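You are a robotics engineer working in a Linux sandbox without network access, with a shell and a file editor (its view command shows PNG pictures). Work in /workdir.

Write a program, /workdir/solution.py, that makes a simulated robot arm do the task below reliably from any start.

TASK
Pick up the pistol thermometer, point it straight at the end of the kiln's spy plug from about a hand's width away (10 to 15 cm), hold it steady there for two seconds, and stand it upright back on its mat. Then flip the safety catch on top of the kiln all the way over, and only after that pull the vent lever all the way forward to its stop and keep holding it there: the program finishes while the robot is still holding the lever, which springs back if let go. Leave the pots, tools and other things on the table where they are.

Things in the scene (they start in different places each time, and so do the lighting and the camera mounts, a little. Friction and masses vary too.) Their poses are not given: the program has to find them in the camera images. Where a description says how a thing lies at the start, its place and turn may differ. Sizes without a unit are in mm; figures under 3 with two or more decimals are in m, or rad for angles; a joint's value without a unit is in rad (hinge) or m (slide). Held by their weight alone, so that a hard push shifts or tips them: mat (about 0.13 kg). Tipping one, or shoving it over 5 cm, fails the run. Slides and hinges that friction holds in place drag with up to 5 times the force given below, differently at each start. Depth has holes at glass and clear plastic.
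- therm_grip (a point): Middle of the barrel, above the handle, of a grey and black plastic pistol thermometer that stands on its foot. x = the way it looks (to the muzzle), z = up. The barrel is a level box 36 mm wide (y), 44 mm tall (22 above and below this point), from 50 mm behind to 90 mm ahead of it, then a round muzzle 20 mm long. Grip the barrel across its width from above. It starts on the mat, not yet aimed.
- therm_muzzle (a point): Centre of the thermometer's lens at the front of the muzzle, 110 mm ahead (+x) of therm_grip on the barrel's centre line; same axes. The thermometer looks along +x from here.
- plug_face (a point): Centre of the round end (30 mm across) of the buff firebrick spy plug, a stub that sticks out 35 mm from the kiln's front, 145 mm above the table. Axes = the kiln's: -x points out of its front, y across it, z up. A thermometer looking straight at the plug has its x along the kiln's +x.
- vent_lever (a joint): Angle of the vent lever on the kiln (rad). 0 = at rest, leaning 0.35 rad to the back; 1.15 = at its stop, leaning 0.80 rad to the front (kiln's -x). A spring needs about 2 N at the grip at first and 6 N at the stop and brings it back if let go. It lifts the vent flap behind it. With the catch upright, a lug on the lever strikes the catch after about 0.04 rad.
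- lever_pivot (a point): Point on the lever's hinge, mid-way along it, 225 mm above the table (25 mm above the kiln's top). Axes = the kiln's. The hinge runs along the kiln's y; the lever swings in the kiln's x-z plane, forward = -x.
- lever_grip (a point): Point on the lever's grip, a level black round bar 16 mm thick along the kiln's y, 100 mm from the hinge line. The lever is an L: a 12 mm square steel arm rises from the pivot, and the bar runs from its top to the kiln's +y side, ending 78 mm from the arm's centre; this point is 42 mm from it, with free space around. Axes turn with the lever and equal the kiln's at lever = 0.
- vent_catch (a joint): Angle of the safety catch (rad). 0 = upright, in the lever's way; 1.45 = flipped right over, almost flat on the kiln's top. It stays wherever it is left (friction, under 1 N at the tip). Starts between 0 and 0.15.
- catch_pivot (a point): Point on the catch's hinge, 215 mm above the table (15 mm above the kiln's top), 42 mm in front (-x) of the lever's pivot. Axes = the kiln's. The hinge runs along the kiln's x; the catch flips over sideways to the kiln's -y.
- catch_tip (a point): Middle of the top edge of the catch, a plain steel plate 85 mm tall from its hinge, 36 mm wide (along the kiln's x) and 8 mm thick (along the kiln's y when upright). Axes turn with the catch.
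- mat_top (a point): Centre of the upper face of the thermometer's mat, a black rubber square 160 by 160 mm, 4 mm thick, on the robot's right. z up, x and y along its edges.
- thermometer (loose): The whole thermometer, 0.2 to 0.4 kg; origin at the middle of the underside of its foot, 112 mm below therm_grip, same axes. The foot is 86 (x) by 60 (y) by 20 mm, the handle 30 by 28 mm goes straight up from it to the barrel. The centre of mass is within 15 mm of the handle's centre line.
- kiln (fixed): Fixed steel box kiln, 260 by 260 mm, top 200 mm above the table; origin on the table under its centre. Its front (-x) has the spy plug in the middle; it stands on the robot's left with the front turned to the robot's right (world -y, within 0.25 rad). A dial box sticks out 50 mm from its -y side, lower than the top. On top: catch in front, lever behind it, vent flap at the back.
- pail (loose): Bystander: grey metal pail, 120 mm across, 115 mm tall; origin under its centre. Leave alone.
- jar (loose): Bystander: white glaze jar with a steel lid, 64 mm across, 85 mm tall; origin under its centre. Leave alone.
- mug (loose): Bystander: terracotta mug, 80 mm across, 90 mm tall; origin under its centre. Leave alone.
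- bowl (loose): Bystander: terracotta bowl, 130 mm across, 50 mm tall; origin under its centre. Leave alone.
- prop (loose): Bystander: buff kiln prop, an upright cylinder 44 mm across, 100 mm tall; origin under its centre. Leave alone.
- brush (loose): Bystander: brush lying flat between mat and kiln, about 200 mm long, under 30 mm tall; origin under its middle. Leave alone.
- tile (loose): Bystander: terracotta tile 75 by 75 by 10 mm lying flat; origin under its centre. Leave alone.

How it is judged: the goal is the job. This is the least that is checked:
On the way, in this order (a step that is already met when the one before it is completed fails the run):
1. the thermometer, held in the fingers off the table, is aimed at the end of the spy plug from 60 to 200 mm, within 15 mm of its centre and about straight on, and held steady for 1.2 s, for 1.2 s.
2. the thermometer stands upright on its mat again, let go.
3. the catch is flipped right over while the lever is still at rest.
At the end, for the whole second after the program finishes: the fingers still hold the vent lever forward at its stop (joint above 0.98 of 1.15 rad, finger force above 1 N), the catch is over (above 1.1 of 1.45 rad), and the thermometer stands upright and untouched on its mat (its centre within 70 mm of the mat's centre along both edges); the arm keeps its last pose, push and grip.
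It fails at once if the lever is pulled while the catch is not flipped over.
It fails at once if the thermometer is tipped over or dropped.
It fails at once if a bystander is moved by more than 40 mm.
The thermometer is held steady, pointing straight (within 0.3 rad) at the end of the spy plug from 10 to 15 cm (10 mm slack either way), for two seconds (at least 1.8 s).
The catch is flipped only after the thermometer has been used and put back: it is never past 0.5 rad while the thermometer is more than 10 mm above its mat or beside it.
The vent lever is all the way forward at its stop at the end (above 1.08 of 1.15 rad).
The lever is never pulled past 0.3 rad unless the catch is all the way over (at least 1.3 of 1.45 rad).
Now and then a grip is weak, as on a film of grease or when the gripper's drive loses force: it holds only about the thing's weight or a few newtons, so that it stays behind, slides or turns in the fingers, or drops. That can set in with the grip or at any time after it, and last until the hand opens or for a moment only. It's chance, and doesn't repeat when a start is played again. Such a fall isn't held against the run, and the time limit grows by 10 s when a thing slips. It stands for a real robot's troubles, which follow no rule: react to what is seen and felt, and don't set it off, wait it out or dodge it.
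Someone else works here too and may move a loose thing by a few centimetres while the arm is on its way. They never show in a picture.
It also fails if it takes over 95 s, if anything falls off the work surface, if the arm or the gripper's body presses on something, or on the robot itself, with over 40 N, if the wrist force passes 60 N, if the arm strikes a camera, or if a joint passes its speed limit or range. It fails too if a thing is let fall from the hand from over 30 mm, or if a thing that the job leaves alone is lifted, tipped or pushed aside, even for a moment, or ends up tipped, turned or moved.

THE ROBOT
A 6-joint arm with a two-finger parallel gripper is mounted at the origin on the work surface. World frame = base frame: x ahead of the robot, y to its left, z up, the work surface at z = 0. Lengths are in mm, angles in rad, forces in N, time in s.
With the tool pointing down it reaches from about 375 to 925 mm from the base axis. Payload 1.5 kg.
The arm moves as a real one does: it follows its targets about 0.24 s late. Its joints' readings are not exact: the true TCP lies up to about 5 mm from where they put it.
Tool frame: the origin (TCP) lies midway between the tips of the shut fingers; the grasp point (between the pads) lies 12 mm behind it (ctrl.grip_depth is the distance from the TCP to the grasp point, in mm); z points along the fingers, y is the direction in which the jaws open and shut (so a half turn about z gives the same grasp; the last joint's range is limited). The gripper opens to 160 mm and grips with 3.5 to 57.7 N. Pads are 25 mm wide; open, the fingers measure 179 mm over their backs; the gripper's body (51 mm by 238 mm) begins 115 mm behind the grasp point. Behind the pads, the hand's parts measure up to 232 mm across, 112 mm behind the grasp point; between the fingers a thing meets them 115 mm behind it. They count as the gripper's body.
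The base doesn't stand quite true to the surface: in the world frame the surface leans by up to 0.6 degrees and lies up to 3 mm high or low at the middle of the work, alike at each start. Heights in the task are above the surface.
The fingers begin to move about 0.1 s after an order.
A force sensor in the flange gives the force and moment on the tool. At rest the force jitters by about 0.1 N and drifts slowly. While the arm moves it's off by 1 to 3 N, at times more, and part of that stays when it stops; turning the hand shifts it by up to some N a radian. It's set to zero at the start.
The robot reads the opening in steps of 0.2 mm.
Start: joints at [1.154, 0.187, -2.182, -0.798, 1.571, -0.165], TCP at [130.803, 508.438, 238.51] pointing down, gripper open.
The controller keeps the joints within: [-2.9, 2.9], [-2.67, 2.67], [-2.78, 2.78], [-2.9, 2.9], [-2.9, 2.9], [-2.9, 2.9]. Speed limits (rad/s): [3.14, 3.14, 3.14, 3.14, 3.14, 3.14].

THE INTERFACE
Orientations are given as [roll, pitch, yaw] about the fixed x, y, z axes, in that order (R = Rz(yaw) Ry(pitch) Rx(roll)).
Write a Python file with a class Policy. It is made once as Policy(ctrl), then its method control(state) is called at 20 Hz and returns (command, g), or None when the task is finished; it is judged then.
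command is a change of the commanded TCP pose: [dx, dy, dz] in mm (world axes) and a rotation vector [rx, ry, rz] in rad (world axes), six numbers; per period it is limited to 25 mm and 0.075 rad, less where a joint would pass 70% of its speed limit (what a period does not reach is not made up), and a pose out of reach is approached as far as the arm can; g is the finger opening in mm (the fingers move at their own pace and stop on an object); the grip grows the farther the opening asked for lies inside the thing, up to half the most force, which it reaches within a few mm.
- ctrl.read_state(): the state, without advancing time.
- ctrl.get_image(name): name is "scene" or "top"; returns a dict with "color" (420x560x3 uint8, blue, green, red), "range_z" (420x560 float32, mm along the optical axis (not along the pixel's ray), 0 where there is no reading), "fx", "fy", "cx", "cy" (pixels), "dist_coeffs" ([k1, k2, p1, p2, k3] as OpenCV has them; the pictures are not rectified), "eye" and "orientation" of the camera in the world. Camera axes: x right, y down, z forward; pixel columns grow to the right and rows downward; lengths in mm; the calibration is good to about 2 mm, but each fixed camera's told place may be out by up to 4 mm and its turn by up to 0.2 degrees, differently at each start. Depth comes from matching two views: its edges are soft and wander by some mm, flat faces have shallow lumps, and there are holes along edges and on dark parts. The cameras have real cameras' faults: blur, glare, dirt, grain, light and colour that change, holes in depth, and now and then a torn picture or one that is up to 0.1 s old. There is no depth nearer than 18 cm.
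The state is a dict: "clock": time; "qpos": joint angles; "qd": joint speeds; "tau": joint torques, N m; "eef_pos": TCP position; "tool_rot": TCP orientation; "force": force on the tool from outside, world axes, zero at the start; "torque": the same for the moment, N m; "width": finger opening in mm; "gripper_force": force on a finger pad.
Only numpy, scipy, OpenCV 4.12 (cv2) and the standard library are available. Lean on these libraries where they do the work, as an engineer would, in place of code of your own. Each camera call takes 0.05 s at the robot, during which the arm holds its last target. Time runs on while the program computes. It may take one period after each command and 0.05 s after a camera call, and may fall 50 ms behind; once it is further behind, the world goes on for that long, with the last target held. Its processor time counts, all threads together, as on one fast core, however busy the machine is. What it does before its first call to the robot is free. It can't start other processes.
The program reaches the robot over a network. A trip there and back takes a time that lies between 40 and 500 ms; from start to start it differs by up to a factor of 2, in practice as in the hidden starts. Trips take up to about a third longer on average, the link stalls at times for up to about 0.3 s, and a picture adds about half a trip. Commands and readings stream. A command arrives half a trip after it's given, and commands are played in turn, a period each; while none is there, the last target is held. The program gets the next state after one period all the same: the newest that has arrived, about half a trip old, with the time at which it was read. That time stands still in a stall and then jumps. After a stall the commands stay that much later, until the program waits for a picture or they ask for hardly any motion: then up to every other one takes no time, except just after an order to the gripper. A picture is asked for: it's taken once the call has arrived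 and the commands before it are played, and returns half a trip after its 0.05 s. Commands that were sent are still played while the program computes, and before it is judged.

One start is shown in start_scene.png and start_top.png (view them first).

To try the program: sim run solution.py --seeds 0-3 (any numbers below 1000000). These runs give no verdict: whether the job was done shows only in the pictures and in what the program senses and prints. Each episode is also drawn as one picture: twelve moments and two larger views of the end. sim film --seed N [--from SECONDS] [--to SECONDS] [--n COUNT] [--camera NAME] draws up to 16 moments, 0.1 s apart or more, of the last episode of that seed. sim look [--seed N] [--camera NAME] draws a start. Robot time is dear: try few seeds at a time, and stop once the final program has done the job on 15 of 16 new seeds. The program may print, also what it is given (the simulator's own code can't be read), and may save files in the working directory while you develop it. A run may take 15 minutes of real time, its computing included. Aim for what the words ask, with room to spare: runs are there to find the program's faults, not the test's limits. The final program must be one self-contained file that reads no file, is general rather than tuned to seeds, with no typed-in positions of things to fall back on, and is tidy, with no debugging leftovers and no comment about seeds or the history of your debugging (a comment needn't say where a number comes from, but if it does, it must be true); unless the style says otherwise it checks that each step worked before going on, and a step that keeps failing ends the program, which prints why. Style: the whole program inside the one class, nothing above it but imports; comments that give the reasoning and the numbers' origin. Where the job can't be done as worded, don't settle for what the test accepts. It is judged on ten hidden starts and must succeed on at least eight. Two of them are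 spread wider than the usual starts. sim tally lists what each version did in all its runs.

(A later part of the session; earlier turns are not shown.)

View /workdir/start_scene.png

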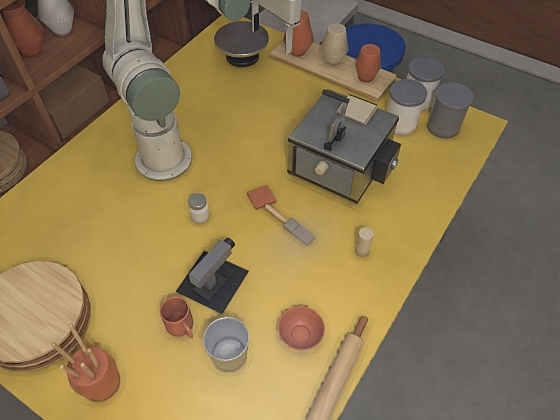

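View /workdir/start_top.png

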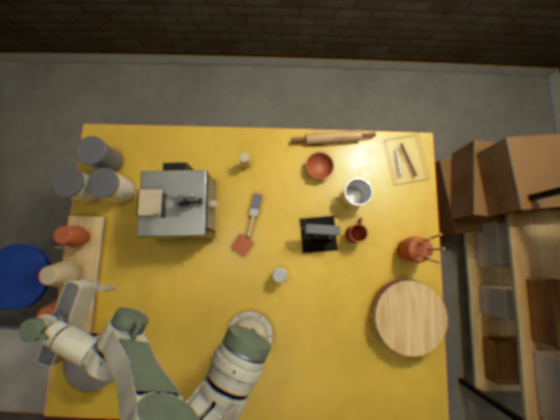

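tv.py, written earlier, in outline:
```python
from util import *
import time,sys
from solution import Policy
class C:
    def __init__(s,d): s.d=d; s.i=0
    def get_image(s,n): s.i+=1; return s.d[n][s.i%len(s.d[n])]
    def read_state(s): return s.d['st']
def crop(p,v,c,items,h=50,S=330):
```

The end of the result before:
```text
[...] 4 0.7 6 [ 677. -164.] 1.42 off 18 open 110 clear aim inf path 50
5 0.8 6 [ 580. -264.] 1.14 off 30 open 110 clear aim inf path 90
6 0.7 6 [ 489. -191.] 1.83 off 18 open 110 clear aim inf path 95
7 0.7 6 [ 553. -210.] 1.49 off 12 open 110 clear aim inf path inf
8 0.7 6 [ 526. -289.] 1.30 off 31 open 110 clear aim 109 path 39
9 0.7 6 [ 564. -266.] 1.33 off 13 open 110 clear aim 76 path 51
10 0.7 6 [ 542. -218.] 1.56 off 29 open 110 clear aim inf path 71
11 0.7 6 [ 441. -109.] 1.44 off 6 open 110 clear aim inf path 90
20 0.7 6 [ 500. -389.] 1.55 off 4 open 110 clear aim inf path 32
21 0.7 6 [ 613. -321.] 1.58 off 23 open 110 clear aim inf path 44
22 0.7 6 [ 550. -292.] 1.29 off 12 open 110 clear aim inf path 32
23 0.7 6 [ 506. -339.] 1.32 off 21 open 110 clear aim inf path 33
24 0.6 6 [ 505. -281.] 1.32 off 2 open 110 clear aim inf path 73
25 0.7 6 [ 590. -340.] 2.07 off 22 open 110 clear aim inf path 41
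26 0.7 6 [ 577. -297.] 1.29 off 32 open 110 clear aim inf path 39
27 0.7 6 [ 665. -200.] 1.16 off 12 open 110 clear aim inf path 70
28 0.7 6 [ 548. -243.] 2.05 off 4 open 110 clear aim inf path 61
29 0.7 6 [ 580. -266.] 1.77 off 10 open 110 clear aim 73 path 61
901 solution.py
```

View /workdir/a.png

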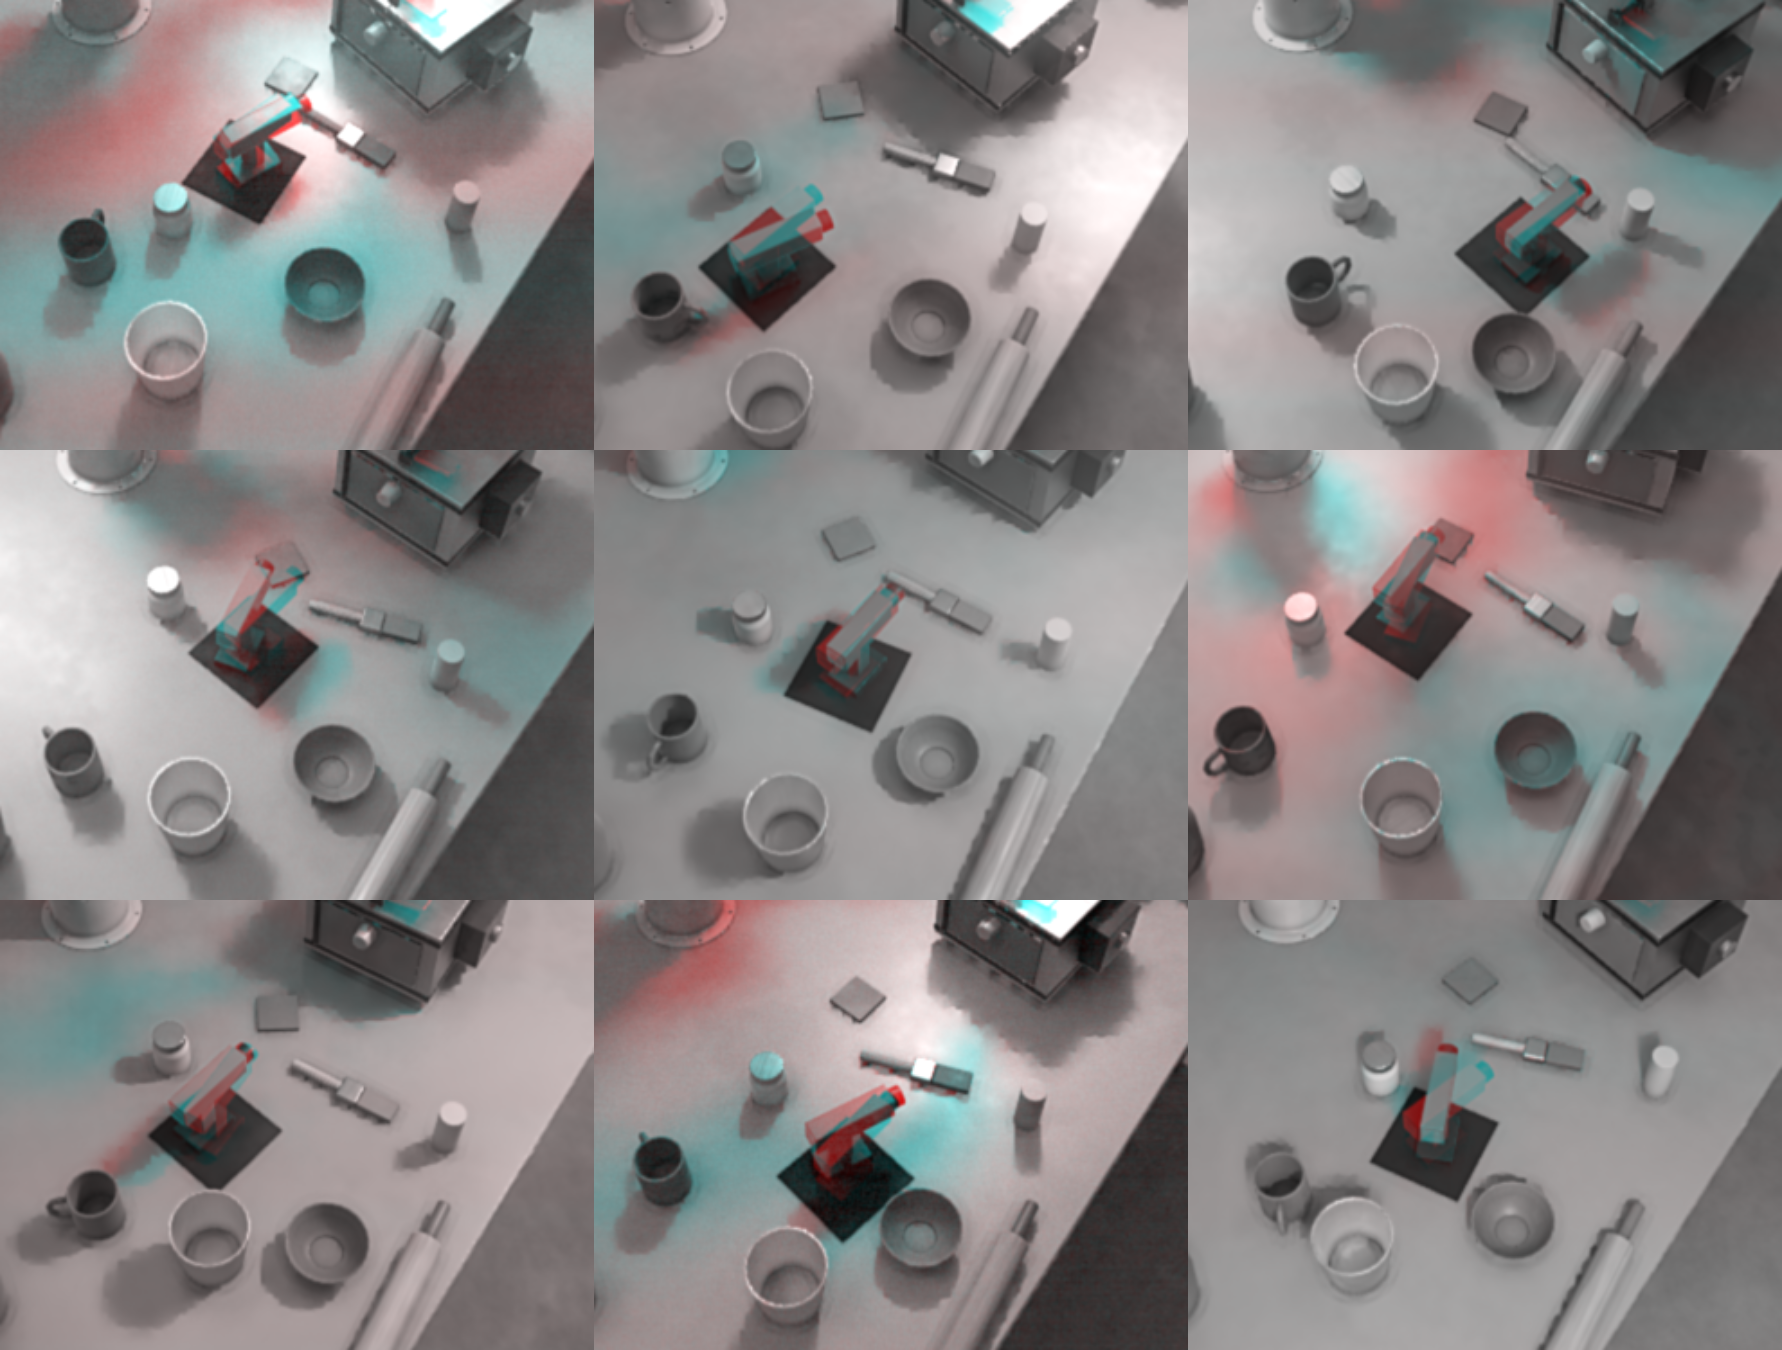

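```bash
cd /workdir; sim run solution.py --seeds 1000-1007 | tee f1.log
```

```text
seed 1000: ran (53.06 s, 1.68 s of it while the program computed)
  peaks (forces smoothed over 0.04 s; joint_speed as a share of its limit): {'wrist_N': 15.65, 'joint_speed': 0.42}
  printed:
     19.9 s: held on the plug for 2 s from 125 mm
     29.0 s: the thermometer stands on its mat
     39.0 s: the catch is on its stop (+0.4 mm from the expected height)
     51.7 s: holding the lever on its stop (1.17 rad by the arm, 14 N)
seed 1001: ran (52.34 s, 1.41 s of it while the program computed)
  peaks (forces smoothed over 0.04 s; joint_speed as a share of its limit): {'wrist_N': 15.13, 'joint_speed': 0.43}
  printed:
     19.0 s: held on the plug for 2 s from 125 mm
     28.5 s: the thermometer stands on its mat
     38.2 s: the catch is on its stop (+0.4 mm from the expected height)
     51.0 s: holding the lever on its stop (1.15 rad by the arm, 13 N)
seed 1002: ran (54.91 s, 1.58 s of it while the program computed)
  peaks (forces smoothed over 0.04 s; joint_speed as a share of its limit): {'wrist_N': 15.13, 'joint_speed': 0.41}
  printed:
     20.2 s: held on the plug for 2 s from 125 mm
     30.8 s: the thermometer stands on its mat
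     41.0 s: the catch is on its stop (+0.4 mm from the expected height)
     53.5 s: holding the lever on its stop (1.16 rad by the arm, 13 N)
seed 1003: ran (53.72 s, 1.48 s of it while the program computed)
  peaks (forces smoothed over 0.04 s; joint_speed as a share of its limit): {'wrist_N': 14.92, 'joint_speed': 0.42}
  printed:
     19.9 s: held on the plug for 2 s from 125 mm
     29.3 s: the thermometer stands on its mat
     39.3 s: the catch is on its stop (+0.5 mm from the expected height)
     52.4 s: holding the lever on its stop (1.19 rad by the arm, 14 N)
seed 1004: ran (51.04 s, 1.37 s of it while the program computed)
  peaks (forces smoothed over 0.04 s; joint_speed as a share of its limit): {'wrist_N': 14.68, 'joint_speed': 0.42}
  printed:
     18.7 s: held on the plug for 2 s from 125 mm
     27.6 s: the thermometer stands on its mat
     37.2 s: the catch is on its stop (+0.4 mm from the expected height)
     49.7 s: holding the lever on its stop (1.15 rad by the arm, 13 N)
seed 1005: ran (55.09 s, 1.3 s of it while the program computed)
  peaks (forces smoothed over 0.04 s; joint_speed as a share of its limit): {'wrist_N': 15.23, 'joint_speed': 0.42}
  printed:
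     20.9 s: held on the plug for 2 s from 125 mm
     31.7 s: the thermometer stands on its mat
     41.9 s: the catch is on its stop (+0.5 mm from the expected height)
     53.7 s: holding the lever on its stop (1.10 rad by the arm, 13 N)
seed 1006: ran (53.84 s, 1.31 s of it while the program computed)
  peaks (forces smoothed over 0.04 s; joint_speed as a share of its limit): {'wrist_N': 14.48, 'joint_speed': 0.4}
  printed:
     19.4 s: held on the plug for 2 s from 125 mm
     28.5 s: the thermometer stands on its mat
     38.5 s: the catch is on its stop (+0.5 mm from the expected height)
     52.5 s: holding the lever on its stop (1.19 rad by the arm, 12 N)
seed 1007: ran (51.03 s, 1.39 s of it while the program computed)
  peaks (forces smoothed over 0.04 s; joint_speed as a share of its limit): {'wrist_N': 14.34, 'joint_speed': 0.4}
  printed:
     18.9 s: held on the plug for 2 s from 125 mm
     27.5 s: the thermometer stands on its mat
     37.2 s: the catch is on its stop (+0.7 mm from the expected height)
     49.7 s: holding the lever on its stop (1.15 rad by the arm, 12 N)
seed 1000 drawn, picture: /workdir/pics/film_59_1000.png
seed 1001 drawn, picture: /workdir/pics/film_59_1001.png
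seed 1002 drawn, picture: /workdir/pics/film_59_1002.png
seed 1003 drawn, picture: /workdir/pics/film_59_1003.png
seed 1004 drawn, picture: /workdir/pics/film_59_1004.png
seed 1005 drawn, picture: /workdir/pics/film_59_1005.png
seed 1006 drawn, picture: /workdir/pics/film_59_1006.png
seed 1007 drawn, picture: /workdir/pics/film_59_1007.png
8 run
```

```bash
cd /workdir; sim run solution.py --seeds 1008-1015 | tee f2.log | grep -v drawn; python3 - <<'E'
import cv2,glob
from tv import sheet
for k,fn in((1000,'a.png'),(1008,'b.png')):
    o=[]
    for s in range(k,k+8):
        im=cv2.imread(glob.glob(f'pics/film_*_{s}.png')[0])
        a=cv2.resize(im[:225,:300],(600,450),interpolation=cv2.INTER_CUBIC)[20:,80:520]; b=im[675:,600:][20:450,80:520].copy()
        cv2.putText(b,str(s),(5,25),0,.8,(255,255,255),2); o+=[a,b]
    sheet(o,4,fn)
E
sim tally | tail -30
```

View /workdir/a.png

View /workdir/b.png

```text
seed 1008: ran (52.25 s, 1.49 s of it while the program computed)
  peaks (forces smoothed over 0.04 s; joint_speed as a share of its limit): {'wrist_N': 15.7, 'joint_speed': 0.43}
  printed:
     19.5 s: held on the plug for 2 s from 125 mm
     28.4 s: the thermometer stands on its mat
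     38.2 s: the catch is on its stop (+0.5 mm from the expected height)
     50.9 s: holding the lever on its stop (1.17 rad by the arm, 13 N)
seed 1009: ran (53.67 s, 1.37 s of it while the program computed)
  peaks (forces smoothed over 0.04 s; joint_speed as a share of its limit): {'wrist_N': 14.95, 'joint_speed': 0.42}
  printed:
     19.8 s: held on the plug for 2 s from 125 mm
     28.9 s: the thermometer stands on its mat
     38.8 s: the catch is on its stop (+0.8 mm from the expected height)
     52.3 s: holding the lever on its stop (1.19 rad by the arm, 13 N)
seed 1010: ran (55.13 s, 1.45 s of it while the program computed)
  peaks (forces smoothed over 0.04 s; joint_speed as a share of its limit): {'wrist_N': 20.09, 'joint_speed': 0.43}
  printed:
     20.2 s: held on the plug for 2 s from 125 mm
     30.2 s: the thermometer stands on its mat
     40.5 s: the catch is on its stop (+0.4 mm from the expected height)
     53.8 s: holding the lever on its stop (1.19 rad by the arm, 15 N)
seed 1011: ran (52.3 s, 1.4 s of it while the program computed)
  peaks (forces smoothed over 0.04 s; joint_speed as a share of its limit): {'wrist_N': 14.91, 'joint_speed': 0.4}
  printed:
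     19.4 s: held on the plug for 2 s from 125 mm
     28.5 s: the thermometer stands on its mat
     38.3 s: the catch is on its stop (+0.4 mm from the expected height)
     50.9 s: holding the lever on its stop (1.15 rad by the arm, 12 N)
seed 1012: ran (60.17 s, 1.77 s of it while the program computed)
  peaks (forces smoothed over 0.04 s; joint_speed as a share of its limit): {'wrist_N': 14.98, 'joint_speed': 0.43}
  printed:
     12.5 s: slip: the grip fell from 28 to 22 N
     25.9 s: held on the plug for 2 s from 125 mm
     36.2 s: the thermometer stands on its mat
     46.2 s: the catch is on its stop (+0.5 mm from the expected height)
     58.8 s: holding the lever on its stop (1.15 rad by the arm, 13 N)
seed 1013: ran (55.46 s, 1.54 s of it while the program computed)
  peaks (forces smoothed over 0.04 s; joint_speed as a share of its limit): {'wrist_N': 15.72, 'joint_speed': 0.42}
  printed:
     21.2 s: held on the plug for 2 s from 125 mm
     31.5 s: the thermometer stands on its mat
     41.7 s: the catch is on its stop (+0.3 mm from the expected height)
     54.1 s: holding the lever on its stop (1.12 rad by the arm, 13 N)
seed 1014: ran (54.94 s, 1.47 s of it while the program computed)
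  peaks (forces smoothed over 0.04 s; joint_speed as a share of its limit): {'wrist_N': 16.43, 'joint_speed': 0.42}
  printed:
     20.5 s: held on the plug for 2 s from 125 mm
     31.0 s: the thermometer stands on its mat
     41.0 s: the catch is on its stop (+0.5 mm from the expected height)
     53.6 s: holding the lever on its stop (1.14 rad by the arm, 13 N)
seed 1015: ran (53.21 s, 1.57 s of it while the program computed)
  peaks (forces smoothed over 0.04 s; joint_speed as a share of its limit): {'wrist_N': 15.04, 'joint_speed': 0.4}
  printed:
     20.0 s: held on the plug for 2 s from 125 mm
     29.2 s: the thermometer stands on its mat
     39.2 s: the catch is on its stop (+0.5 mm from the expected height)
     51.8 s: holding the lever on its stop (1.14 rad by the arm, 12 N)
8 run
version 1, probe.py: 12 runs, on seeds 0-11; peak wrist force 0 N, highest fall 0 mm, largest shift of a thing to be left alone 0 mm
version 2, dev.py: 2 runs, on seeds 0-1; peak wrist force 44 N, highest fall 0 mm, largest shift of a thing to be left alone 0 mm
version 3, dev.py: 4 runs, on seeds 0-3; peak wrist force 45 N, highest fall 0 mm, largest shift of a thing to be left alone 0 mm
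version 4, dev.py: 8 runs, on seeds 0-7; peak wrist force 16 N, highest fall 0 mm, largest shift of a thing to be left alone 0 mm
version 5, dev.py: 8 runs, on seeds 20-27; peak wrist force 16 N, highest fall 3 mm, largest shift of a thing to be left alone 0 mm
version 6, dev.py: 1 runs, on seeds 25; peak wrist force 4 N, highest fall 0 mm, largest shift of a thing to be left alone 0 mm
version 7, dev.py: 6 runs, on seeds 1,3,5,22,25,28; peak wrist force 16 N, highest fall 2 mm, largest shift of a thing to be left alone 9 mm
version 8, dev.py: 6 runs, on seeds 1,3,5,25,28-29; peak wrist force 17 N, highest fall 4 mm, largest shift of a thing to be left alone 4 mm
version 9, dev.py: 4 runs, on seeds 1,3,5,28; peak wrist force 16 N, highest fall 4 mm, largest shift of a thing to be left alone 3 mm
version 10, solution.py as it stands: 16 runs, on seeds 1000-1015; peak wrist force 20 N, highest fall 0 mm, largest shift of a thing to be left alone 0 mm
```

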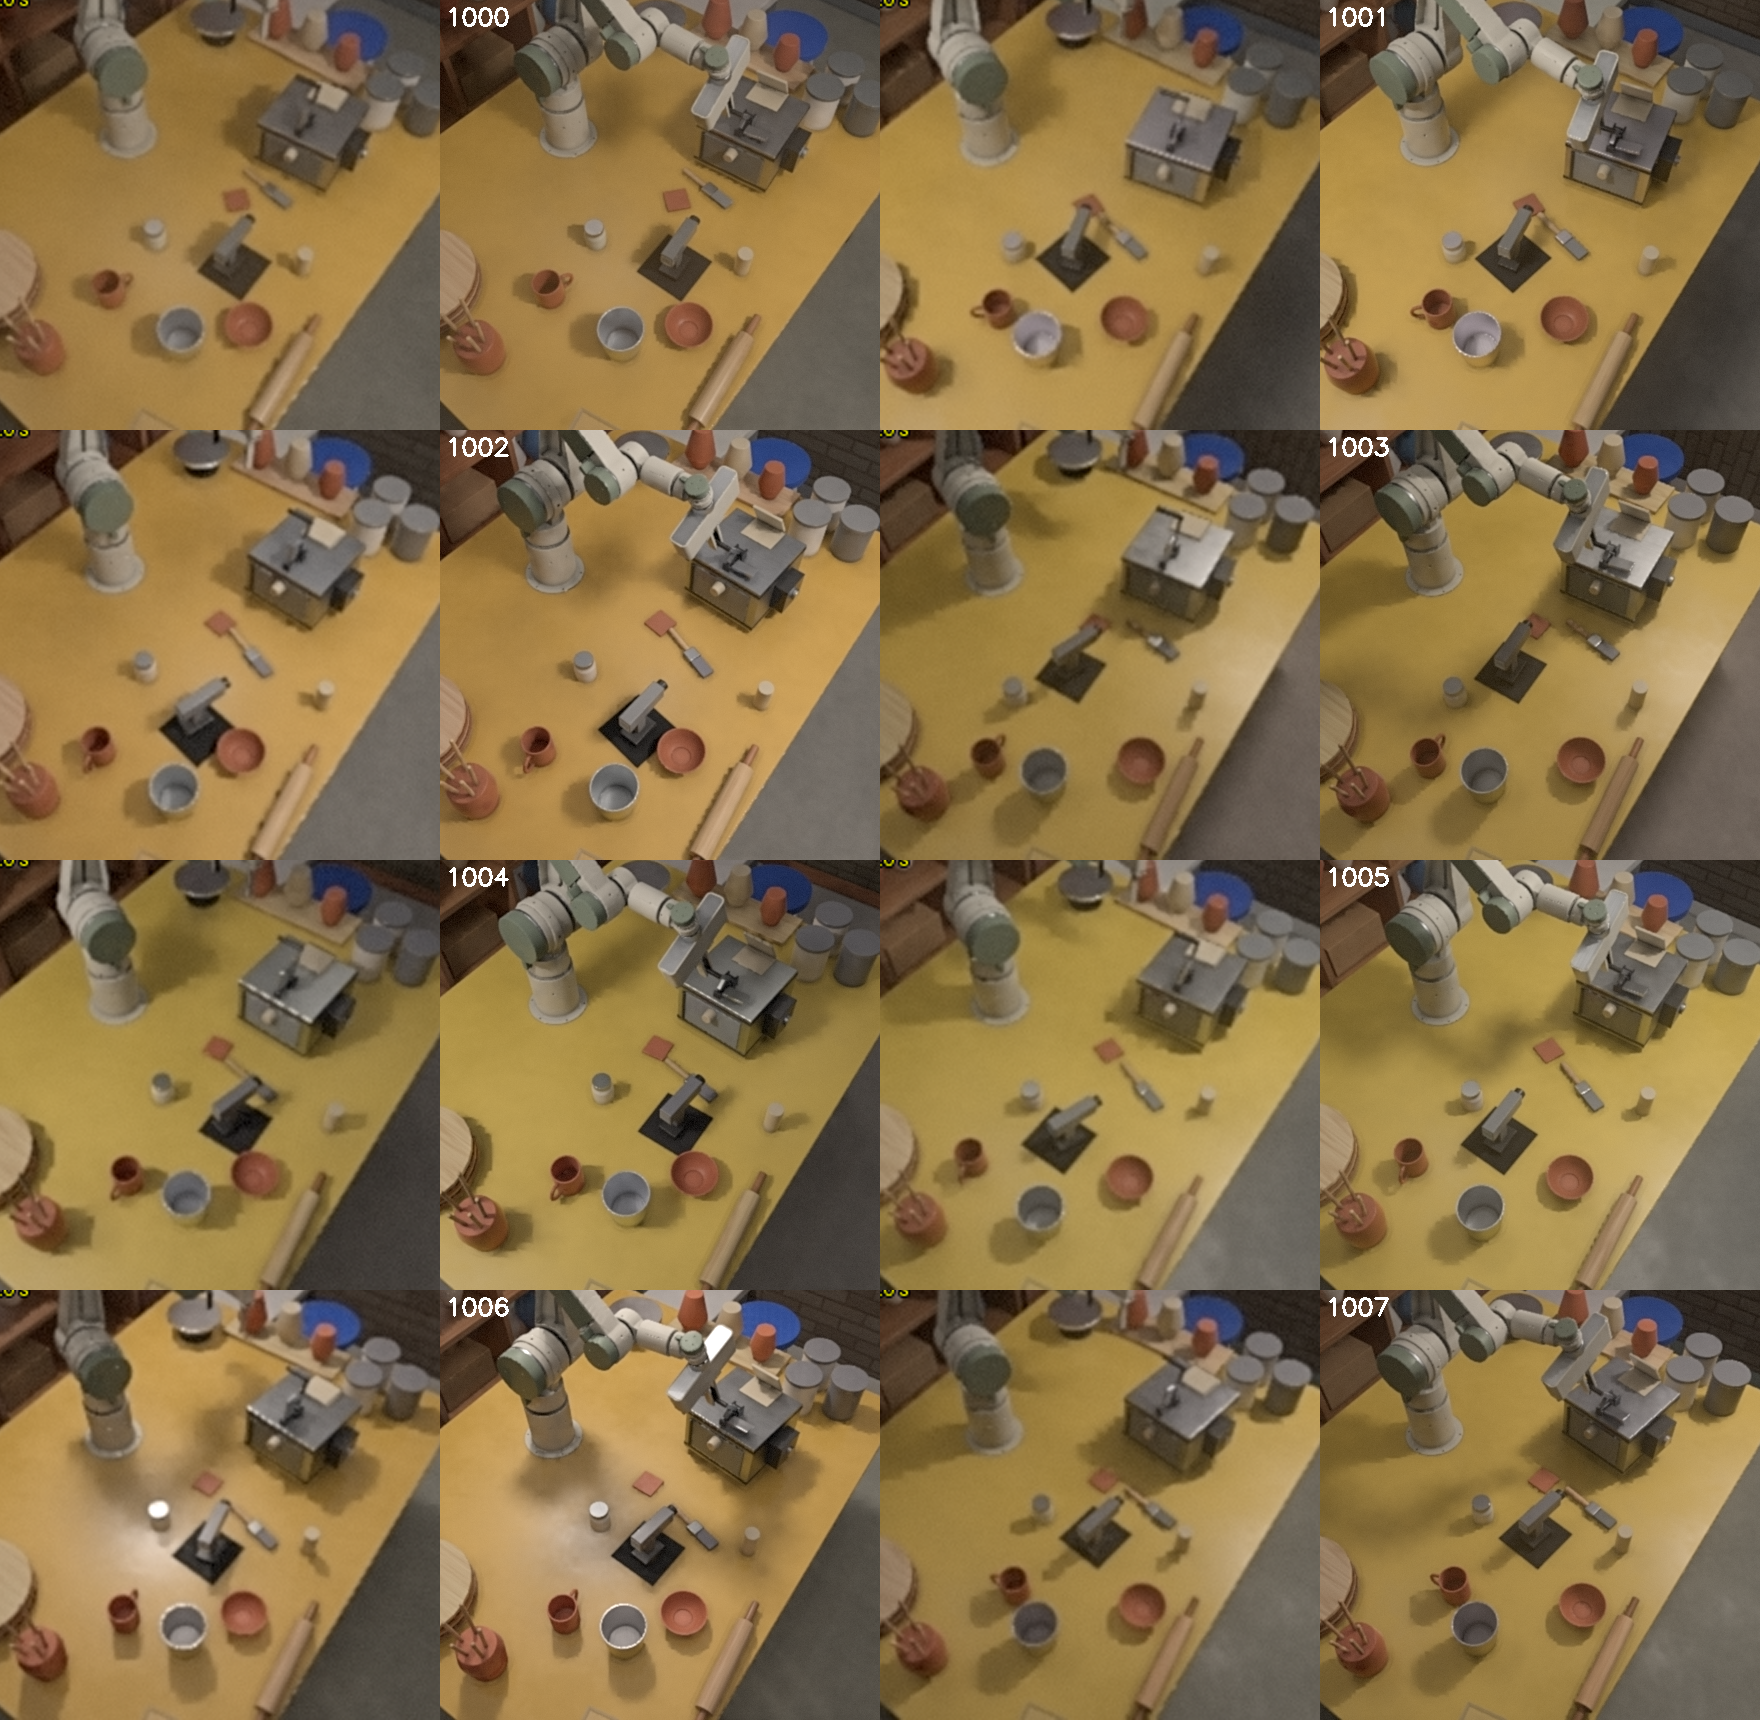

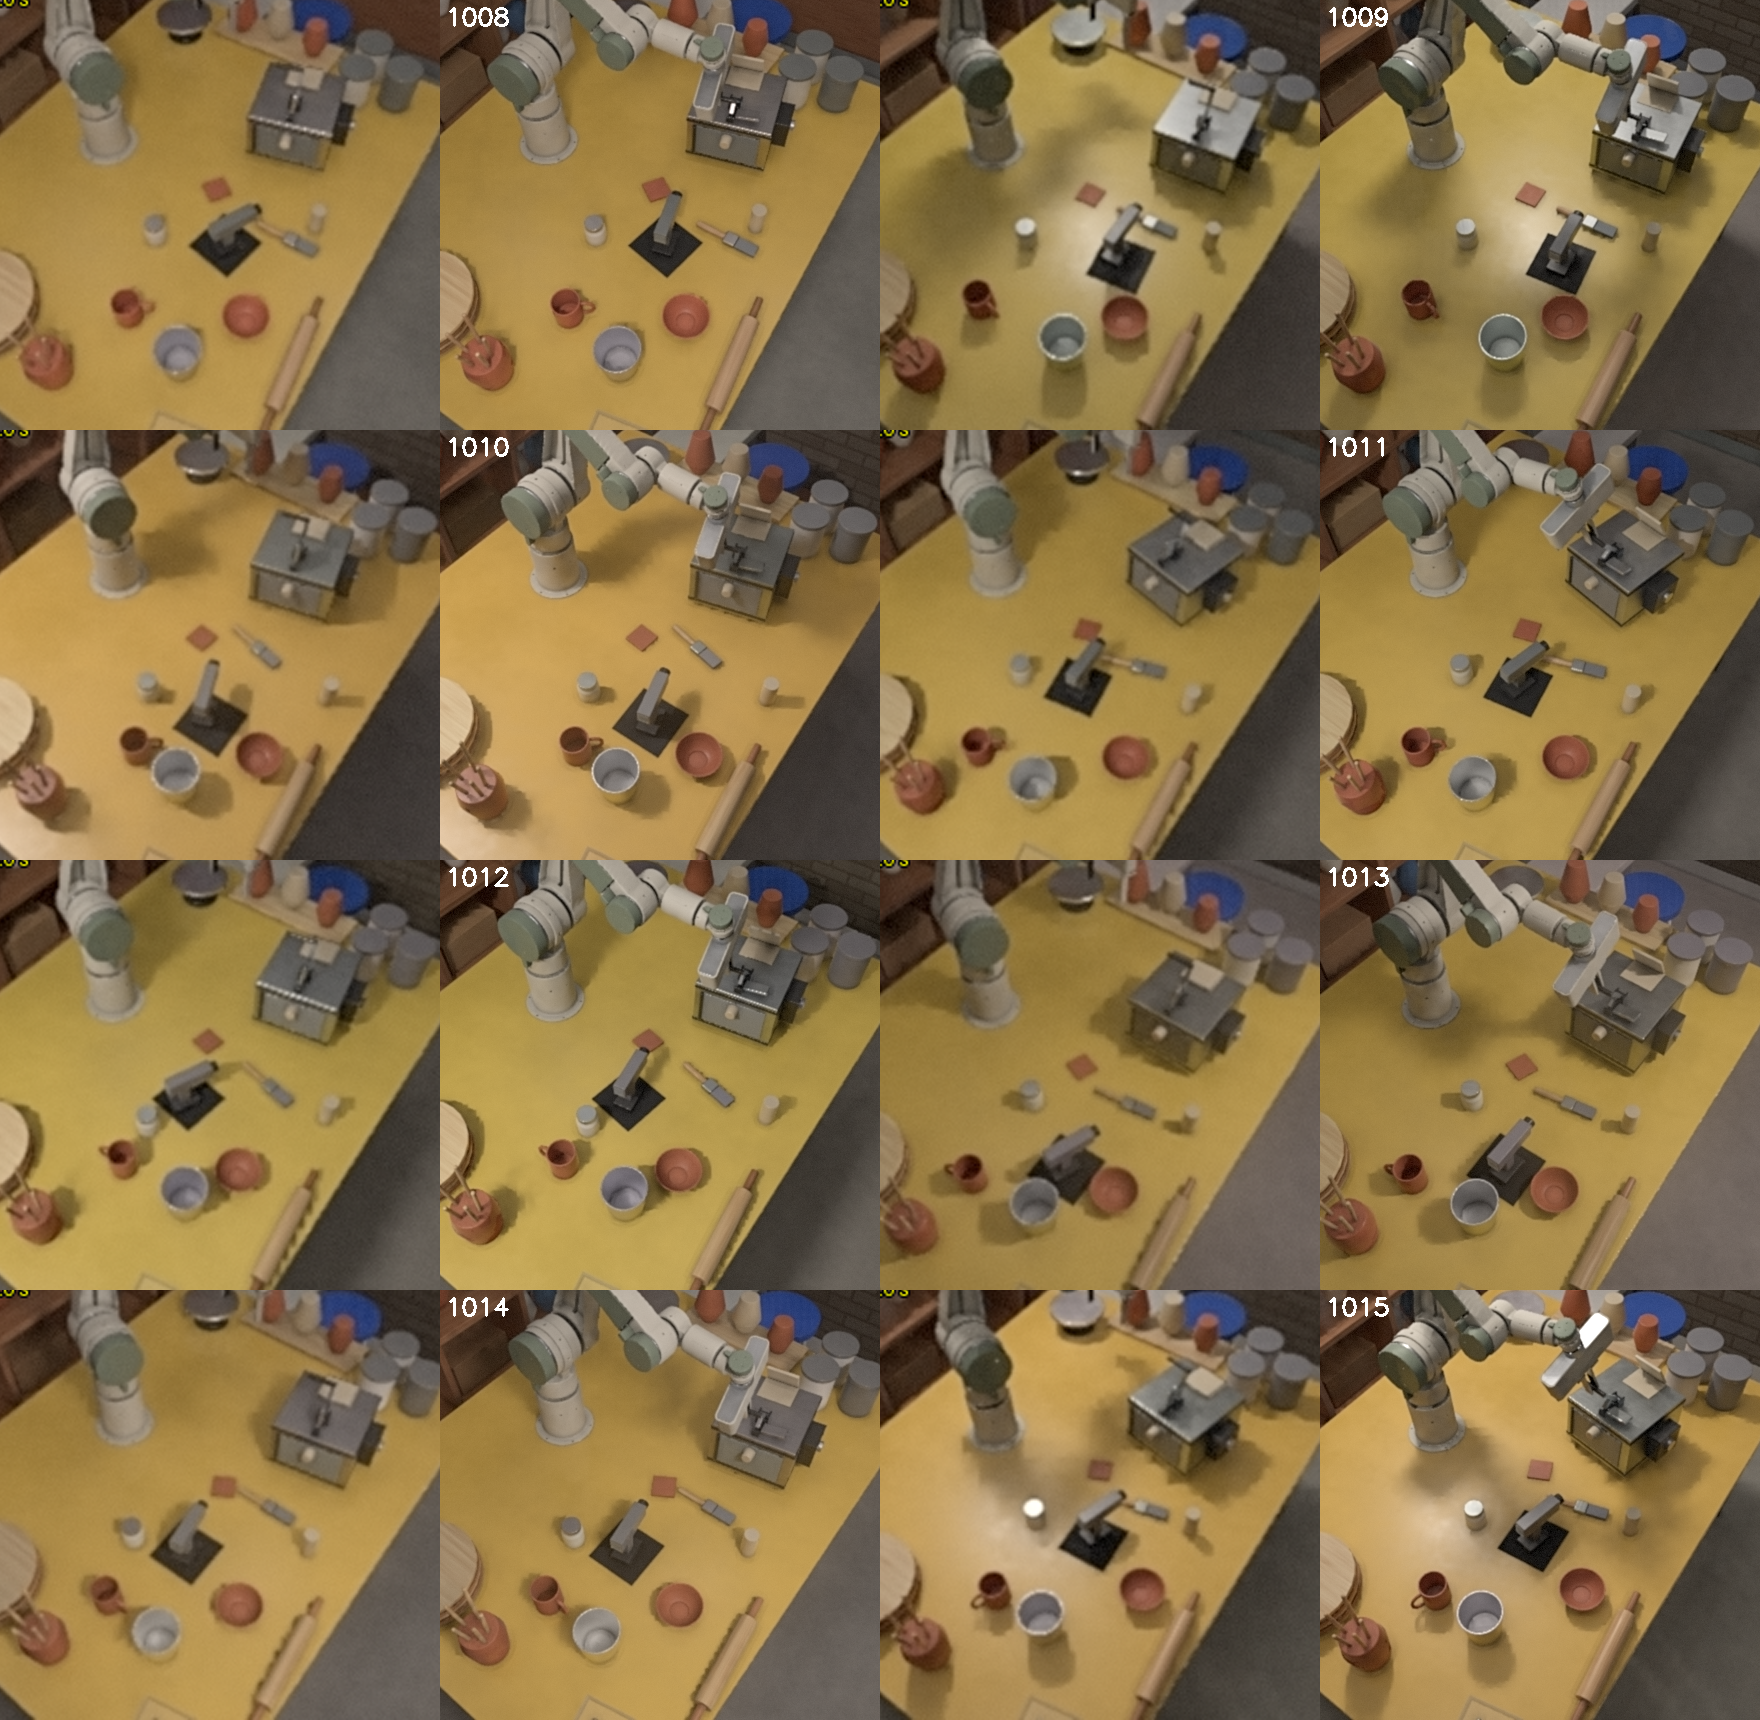

